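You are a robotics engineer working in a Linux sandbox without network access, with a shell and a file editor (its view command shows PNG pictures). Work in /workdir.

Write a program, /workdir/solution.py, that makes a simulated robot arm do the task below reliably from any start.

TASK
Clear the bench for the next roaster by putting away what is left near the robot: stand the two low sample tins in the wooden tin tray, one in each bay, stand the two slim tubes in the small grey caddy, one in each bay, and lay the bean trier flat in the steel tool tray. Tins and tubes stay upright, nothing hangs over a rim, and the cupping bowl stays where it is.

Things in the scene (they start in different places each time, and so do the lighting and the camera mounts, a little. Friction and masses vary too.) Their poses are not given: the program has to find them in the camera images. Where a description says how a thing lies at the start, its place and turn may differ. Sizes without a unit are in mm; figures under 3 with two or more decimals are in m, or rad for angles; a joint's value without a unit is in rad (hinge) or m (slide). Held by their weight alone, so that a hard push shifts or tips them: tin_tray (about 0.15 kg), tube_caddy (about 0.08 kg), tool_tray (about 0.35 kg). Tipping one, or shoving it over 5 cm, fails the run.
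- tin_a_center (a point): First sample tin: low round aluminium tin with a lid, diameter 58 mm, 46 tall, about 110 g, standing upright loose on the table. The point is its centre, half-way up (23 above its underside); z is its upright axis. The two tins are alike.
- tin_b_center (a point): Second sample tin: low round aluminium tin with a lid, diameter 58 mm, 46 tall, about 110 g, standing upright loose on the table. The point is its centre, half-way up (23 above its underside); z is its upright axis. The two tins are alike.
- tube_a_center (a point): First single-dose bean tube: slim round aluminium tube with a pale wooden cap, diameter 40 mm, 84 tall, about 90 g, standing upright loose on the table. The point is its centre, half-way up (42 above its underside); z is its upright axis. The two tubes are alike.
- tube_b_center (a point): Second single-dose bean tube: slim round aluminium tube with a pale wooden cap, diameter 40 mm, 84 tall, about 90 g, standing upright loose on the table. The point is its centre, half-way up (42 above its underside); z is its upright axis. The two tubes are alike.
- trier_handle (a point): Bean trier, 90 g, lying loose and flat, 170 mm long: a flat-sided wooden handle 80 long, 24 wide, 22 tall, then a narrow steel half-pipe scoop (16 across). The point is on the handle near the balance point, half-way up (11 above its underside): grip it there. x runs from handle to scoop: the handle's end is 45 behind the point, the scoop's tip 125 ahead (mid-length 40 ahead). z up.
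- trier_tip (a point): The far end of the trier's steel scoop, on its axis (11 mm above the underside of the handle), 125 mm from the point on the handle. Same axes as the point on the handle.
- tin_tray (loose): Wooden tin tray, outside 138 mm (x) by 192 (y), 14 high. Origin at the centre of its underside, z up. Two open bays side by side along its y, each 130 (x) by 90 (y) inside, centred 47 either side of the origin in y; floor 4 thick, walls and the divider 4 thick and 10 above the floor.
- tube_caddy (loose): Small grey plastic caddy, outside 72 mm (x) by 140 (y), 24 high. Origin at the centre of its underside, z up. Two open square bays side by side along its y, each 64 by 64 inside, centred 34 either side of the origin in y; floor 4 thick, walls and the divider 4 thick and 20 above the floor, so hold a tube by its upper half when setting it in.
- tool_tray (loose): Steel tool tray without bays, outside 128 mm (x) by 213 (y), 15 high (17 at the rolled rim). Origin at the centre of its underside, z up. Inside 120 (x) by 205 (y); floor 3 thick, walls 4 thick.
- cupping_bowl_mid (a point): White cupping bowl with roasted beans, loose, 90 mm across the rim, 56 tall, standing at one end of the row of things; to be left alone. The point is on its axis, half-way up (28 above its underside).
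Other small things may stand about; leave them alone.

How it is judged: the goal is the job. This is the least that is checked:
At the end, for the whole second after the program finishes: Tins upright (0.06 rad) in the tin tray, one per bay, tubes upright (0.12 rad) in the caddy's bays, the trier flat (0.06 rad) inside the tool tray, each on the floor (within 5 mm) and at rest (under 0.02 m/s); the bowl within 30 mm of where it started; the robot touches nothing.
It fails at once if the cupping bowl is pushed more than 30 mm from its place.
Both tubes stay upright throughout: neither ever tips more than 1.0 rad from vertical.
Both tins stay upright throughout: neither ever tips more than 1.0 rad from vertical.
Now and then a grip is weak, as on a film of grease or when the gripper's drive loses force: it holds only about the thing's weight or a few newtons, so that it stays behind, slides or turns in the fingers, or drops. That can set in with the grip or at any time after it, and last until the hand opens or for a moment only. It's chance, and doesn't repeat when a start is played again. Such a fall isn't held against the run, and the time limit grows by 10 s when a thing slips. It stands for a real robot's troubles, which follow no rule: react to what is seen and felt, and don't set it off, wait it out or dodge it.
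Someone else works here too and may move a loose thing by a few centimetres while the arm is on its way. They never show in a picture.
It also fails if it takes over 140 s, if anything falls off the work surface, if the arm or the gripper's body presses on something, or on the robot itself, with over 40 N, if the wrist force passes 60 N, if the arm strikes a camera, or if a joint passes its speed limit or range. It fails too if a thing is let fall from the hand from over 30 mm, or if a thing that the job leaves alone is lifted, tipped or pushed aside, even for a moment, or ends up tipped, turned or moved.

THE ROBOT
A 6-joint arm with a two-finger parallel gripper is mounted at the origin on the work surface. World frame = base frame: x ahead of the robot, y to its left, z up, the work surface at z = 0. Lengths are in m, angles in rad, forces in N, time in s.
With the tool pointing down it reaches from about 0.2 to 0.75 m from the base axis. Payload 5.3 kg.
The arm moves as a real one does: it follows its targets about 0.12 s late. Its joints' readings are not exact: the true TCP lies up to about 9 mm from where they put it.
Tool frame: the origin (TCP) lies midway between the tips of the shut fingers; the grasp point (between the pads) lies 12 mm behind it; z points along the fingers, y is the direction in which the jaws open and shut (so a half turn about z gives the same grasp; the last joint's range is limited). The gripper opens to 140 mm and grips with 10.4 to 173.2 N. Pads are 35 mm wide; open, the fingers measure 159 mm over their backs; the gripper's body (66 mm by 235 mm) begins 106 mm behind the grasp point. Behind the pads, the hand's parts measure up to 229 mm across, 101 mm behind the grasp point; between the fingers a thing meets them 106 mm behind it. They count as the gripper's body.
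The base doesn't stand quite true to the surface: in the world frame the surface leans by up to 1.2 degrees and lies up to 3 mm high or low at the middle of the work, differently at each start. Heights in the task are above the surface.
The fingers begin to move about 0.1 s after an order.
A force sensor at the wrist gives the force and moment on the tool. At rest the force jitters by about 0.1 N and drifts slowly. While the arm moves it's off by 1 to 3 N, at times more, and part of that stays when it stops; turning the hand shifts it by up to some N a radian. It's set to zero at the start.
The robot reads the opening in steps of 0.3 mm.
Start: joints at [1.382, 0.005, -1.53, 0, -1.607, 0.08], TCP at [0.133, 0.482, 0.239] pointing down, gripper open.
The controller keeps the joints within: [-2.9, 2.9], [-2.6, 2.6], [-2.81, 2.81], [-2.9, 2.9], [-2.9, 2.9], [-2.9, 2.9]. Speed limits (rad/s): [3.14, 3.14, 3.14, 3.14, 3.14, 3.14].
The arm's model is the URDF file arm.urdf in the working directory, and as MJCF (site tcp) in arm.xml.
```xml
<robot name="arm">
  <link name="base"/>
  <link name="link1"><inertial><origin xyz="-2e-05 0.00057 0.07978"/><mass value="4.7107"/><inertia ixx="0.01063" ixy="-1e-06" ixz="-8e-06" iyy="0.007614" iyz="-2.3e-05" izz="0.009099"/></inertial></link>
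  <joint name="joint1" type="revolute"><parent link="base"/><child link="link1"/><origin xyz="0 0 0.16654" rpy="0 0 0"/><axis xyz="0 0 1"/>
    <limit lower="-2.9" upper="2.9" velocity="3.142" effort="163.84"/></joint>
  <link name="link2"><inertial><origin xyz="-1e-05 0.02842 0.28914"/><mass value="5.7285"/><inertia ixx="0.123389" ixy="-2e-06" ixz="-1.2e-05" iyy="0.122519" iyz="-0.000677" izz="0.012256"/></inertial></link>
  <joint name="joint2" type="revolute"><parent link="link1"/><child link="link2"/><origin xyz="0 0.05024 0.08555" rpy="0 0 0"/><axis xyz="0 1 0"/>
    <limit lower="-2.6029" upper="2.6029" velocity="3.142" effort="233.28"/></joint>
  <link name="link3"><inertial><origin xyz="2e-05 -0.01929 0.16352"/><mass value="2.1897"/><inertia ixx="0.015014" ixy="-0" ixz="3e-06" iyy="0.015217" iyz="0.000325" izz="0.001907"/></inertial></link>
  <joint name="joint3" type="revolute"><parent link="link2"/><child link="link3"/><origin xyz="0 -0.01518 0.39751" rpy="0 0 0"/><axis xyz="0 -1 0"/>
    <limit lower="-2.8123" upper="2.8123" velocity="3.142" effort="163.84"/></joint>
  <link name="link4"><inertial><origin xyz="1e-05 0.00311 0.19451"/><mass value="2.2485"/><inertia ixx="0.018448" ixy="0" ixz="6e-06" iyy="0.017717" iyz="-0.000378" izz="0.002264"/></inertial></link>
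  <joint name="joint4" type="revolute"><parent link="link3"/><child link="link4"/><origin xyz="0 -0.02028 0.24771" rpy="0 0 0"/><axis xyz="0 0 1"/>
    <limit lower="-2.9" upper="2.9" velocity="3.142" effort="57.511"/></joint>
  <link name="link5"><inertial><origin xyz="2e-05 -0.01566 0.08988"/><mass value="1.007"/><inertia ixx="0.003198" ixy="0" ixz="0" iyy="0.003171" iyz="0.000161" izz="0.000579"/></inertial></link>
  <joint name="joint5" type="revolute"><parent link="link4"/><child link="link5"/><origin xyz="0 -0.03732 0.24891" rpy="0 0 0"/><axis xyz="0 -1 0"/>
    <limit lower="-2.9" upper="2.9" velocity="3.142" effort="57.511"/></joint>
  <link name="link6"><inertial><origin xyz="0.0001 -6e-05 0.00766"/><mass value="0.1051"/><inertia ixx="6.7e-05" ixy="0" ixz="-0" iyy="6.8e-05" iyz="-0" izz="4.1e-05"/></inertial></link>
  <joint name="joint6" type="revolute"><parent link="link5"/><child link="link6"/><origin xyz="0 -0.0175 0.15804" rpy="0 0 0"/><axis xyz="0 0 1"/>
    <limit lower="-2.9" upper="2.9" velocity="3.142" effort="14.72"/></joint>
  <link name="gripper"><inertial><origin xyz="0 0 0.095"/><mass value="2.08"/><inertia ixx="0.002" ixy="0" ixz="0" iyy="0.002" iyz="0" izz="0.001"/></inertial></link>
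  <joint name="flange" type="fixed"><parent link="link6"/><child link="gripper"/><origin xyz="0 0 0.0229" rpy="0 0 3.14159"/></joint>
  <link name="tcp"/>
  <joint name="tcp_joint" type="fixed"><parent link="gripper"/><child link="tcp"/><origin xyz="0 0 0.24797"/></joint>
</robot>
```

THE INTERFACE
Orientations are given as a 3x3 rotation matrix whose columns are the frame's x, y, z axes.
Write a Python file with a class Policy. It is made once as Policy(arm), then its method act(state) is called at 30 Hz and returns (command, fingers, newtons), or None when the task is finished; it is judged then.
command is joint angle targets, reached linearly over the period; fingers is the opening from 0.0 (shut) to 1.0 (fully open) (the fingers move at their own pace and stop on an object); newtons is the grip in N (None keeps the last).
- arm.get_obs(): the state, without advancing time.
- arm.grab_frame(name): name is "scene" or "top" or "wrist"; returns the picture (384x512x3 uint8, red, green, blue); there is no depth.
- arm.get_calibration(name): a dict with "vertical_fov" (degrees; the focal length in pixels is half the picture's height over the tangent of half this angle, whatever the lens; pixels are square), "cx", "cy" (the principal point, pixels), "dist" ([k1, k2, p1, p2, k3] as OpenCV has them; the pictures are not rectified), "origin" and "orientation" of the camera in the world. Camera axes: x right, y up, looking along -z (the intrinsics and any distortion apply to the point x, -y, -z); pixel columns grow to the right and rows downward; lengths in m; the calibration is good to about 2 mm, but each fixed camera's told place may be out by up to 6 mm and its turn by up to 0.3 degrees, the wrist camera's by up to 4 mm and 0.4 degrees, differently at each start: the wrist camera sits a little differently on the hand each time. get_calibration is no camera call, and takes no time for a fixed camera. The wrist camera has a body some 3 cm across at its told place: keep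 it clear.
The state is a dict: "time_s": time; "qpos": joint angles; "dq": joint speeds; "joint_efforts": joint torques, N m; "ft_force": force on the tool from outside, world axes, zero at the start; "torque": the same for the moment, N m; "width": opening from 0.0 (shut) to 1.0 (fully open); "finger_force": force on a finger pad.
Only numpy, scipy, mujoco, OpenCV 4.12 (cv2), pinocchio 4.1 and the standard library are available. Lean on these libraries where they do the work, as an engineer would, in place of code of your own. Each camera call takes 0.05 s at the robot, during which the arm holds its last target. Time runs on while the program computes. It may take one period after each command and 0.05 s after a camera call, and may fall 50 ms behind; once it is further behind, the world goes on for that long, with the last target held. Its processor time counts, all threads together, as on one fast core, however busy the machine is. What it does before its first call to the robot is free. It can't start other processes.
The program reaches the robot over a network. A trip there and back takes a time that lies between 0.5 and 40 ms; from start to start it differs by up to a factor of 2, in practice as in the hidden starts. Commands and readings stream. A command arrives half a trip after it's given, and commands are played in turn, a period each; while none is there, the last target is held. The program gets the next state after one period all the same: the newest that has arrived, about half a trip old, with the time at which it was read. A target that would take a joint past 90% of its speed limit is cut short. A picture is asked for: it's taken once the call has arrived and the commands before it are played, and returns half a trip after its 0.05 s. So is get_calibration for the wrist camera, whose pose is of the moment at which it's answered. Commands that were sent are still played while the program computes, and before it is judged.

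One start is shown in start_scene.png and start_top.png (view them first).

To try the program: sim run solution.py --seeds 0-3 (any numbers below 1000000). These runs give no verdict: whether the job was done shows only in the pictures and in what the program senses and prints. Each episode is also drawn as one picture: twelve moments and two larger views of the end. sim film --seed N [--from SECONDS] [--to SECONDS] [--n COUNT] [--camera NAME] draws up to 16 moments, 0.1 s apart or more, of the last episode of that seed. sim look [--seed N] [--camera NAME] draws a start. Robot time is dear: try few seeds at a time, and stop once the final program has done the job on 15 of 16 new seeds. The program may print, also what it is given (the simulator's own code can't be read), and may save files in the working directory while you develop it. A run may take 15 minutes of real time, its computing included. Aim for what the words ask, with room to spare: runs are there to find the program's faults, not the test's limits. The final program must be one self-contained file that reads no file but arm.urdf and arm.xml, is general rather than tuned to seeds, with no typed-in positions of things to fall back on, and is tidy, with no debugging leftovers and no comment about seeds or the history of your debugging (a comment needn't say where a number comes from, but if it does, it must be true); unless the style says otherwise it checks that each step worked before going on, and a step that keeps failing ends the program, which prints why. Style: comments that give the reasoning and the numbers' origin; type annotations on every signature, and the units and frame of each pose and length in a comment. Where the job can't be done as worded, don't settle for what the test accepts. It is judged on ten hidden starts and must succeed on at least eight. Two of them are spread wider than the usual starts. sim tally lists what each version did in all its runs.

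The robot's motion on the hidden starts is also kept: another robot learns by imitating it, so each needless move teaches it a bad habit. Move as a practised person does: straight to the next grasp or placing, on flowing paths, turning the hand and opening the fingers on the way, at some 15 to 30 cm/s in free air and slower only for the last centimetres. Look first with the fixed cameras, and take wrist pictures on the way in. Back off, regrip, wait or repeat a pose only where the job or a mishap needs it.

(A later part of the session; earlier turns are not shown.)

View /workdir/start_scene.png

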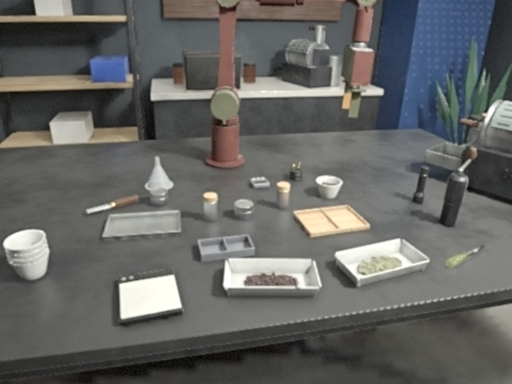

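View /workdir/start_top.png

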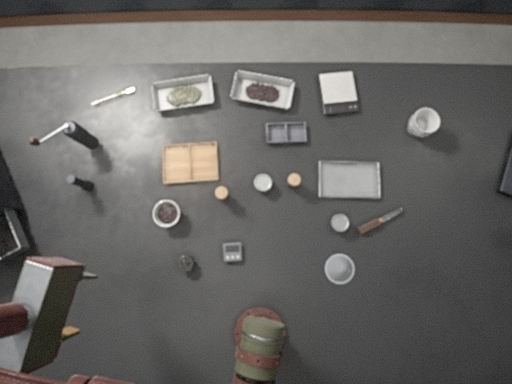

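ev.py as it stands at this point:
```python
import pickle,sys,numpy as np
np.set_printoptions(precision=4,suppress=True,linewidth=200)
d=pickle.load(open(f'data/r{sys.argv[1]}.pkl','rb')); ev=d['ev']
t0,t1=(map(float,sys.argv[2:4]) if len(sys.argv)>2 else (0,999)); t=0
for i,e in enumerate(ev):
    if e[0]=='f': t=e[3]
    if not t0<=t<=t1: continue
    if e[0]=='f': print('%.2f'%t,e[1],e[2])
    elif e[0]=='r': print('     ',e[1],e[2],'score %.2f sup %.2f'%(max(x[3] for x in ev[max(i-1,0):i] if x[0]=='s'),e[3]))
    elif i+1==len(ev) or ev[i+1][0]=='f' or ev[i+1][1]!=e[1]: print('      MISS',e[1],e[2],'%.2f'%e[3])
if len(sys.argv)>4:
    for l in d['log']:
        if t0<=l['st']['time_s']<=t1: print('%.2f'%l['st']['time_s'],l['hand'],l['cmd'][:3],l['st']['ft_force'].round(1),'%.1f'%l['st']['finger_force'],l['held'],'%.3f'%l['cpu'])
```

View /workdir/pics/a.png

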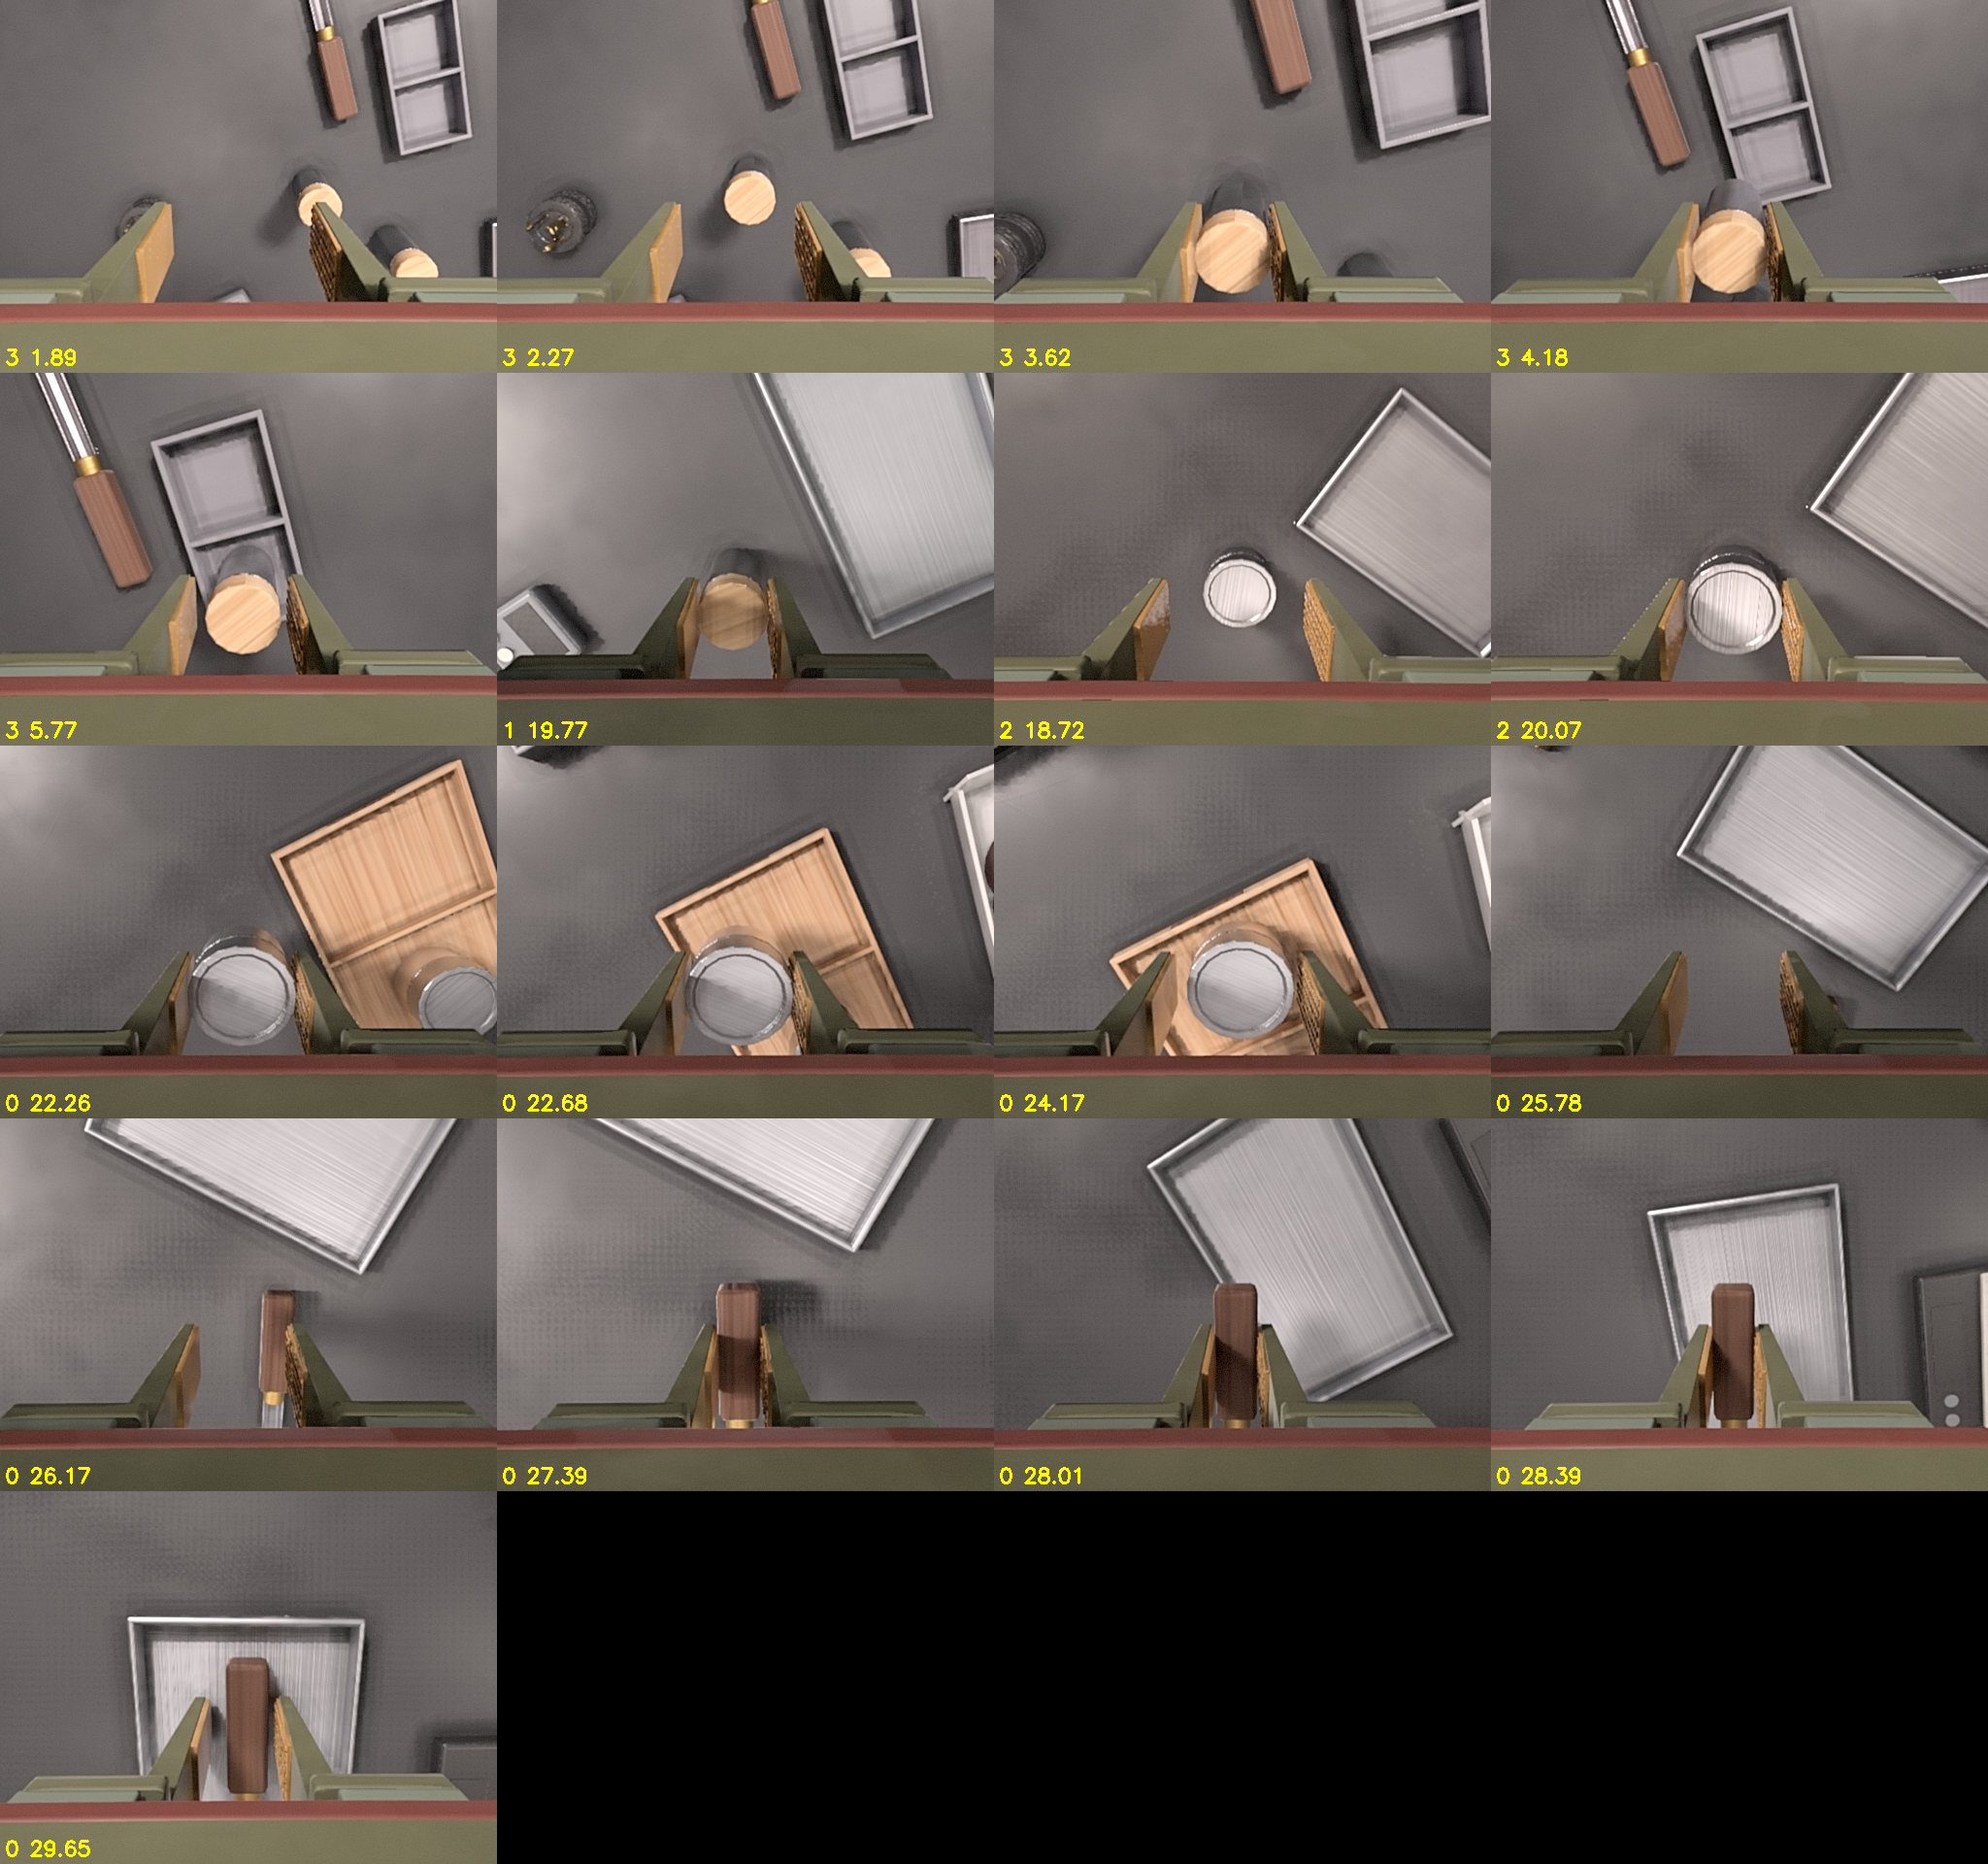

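```bash
cd /workdir; python ev.py 2 11.9 13.8 x | awk 'NR<8 || NR%5==0' | cut -c1-150; cat > ov.py <<'E'
# replay helper: rebuild pictures of recorded runs
import pickle,sys,numpy as np,cv2, solution as S
def frames(seed):
    d=pickle.load(open(f'data/r{seed}.pkl','rb')); rec=d['rec']; K=S.Kinematics(); st={round(l['st']['time_s'],4):l for l in d['log']}
    p,R=K.forward(d['log'][0]['st']['qpos']); m=S.calibrate_mount(rec[1][2],S.Camera.told(rec[0][2]).moved(-R.T@p,R.T))
    ev=d['ev']; idx=[i for i,e in enumerate(ev) if e[0]=='f']+[len(ev)]
    for a,b in zip(idx,idx[1:]):
        e=ev[a]
        if e[1]!='wrist' or e[3]==0: continue
        l=st[round(e[3],4)]; bf=l['st']; af=rec[e[2]+1][2]; late=max(0,af['time_s']-.05-bf['time_s'])
        p,R=K.forward(bf['qpos']+(af['qpos']-bf['qpos'])*late/(late+.05))
        yield e[3],rec[e[2]][2],m.moved(p,R),p,R,l,ev[a+1:b]
if __name__=='__main__':
    ims=[]
    for seed in (0,1,2):
        for t,im,cam,p,R,l,ev in frames(seed):
            for e in ev:
                if e[0]=='r' and e[1] in('tin tray','tool tray') and len(ims)<9 and (e[3]<.8):
                    sh={'tin tray':S.TIN_TRAY,'tool tray':S.TOOL_TRAY}[e[1]]
                    o=cv2.resize(im[:310,:,::-1],None,fx=1.9,fy=1.9,interpolation=cv2.INTER_CUBIC)
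                    for q in cam.project(S.Thing(sh,e[2]).to_world(sh.edges[:,:3])): cv2.circle(o,(int(q[0]*1.9+.95),int(q[1]*1.9+.95)),1,(255,0,0),-1)
                    ims.append(o)
    ims=(ims+[ims[0]*0]*6)[:6]
    cv2.imwrite('pics/a.png',np.vstack([np.hstack(ims[i:i+2]) for i in range(0,6,2)]))
E
python ov.py; python - <<'E'
import pickle,numpy as np
for s in range(4):
    d=pickle.load(open(f'/workdir/data/r{s}.pkl','rb')); print(s,[ (round(l['st']['time_s'],1),round(l['st']['finger_force'])) for l in d['log'] if l['held'] and abs(l['st']['finger_force']-25)>1.5])
E
```

View /workdir/pics/a.png

```text
12.72 wrist 29
      MISS tube [ 0.3744 -0.2452  0.0035  0.    ] 0.20
13.07 wrist 31
      tube [ 0.3636 -0.2534  0.0027  0.    ] score 0.93 sup 1.00
      tin [ 0.4087 -0.1893  0.0016  0.    ] score 0.96 sup 0.90
      MISS bowl [ 0.3924 -0.341   0.0025  0.    ] 0.25
11.93 [ 0.6143 -0.0252  0.1353  1.1805  0.0001  0.0557] [ 0.5844 -0.0512  0.1355] [ 0.5 -0.1  0.8] 0.0 None 0.000
12.03 [ 0.5929 -0.0435  0.1371  1.1732  0.0014  0.0566] [ 0.5645 -0.0693  0.1363] [-0.2 -0.2 -0.6] 0.0 None 0.001
12.19 [ 0.5597 -0.0738  0.1388  1.1614  0.0012  0.058 ] [ 0.5312 -0.0996  0.1368] [ 1.7 -1.6  0.7] 0.0 None 0.000
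12.36 [ 0.5264 -0.104   0.1393  1.1496  0.0009  0.0593] [ 0.4979 -0.1298  0.1367] [-0.1  0.8  0.3] 0.0 None 0.000
12.53 [ 0.4932 -0.1342  0.1392  1.1379  0.0007  0.0606] [ 0.4647 -0.16    0.1357] [ 0.8 -2.1 -1. ] 0.0 None 0.000
12.69 [ 0.46   -0.1645  0.1383  1.1262  0.0004  0.0619] [ 0.4315 -0.1902  0.1336] [ 0.1 -1.2  1.3] 0.0 None 0.000
12.91 [ 0.425  -0.1965  0.1359  1.1139  0.0007  0.0632] [ 0.3984 -0.2203  0.1292] [ 0.4  1.6 -0.4] 0.0 None 0.000
13.07 [ 0.3938 -0.2249  0.1309  1.1033  0.0006  0.0645] [ 0.3685 -0.2478  0.1159] [ 0.3 -0.4  0.8] 0.0 None 0.063
13.29 [ 0.3679 -0.2499  0.1137  1.0932  0.0006  0.0659] [ 0.3636 -0.2534  0.0835] [-0.7 -0.3  0.4] 0.0 None 0.000
13.46 [ 0.3649 -0.2544  0.0861  1.0919  0.0007  0.0659] [ 0.3636 -0.2534  0.0592] [ 0.1 -1.1  0.3] 0.0 None 0.000
13.62 [ 0.3649 -0.2546  0.0629  1.0923  0.0007  0.0659] [ 0.3636 -0.2534  0.0469] [-0.1 -1.9  0.3] 0.0 None 0.001
13.79 [ 0.3641 -0.2541  0.0496  1.0923  0.0006  0.0659] [ 0.3636 -0.2534  0.0459] [-0.1 -0.9 -0.9] 0.0 None 0.001
0 [(4.8, 29), (10.5, 28), (16.2, 29), (21.5, 29), (27.0, 23)]
1 [(3.7, 28), (8.5, 29), (14.7, 28), (19.4, 29), (19.6, 14), (19.6, 6), (19.7, 5), (19.7, 5), (19.7, 5), (19.8, 5)]
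2 [(3.3, 29), (8.8, 28), (14.1, 28), (19.7, 29), (19.9, 14), (19.9, 5), (20.0, 3), (20.0, 3), (20.0, 3), (20.1, 3)]
3 [(3.3, 27)]
```

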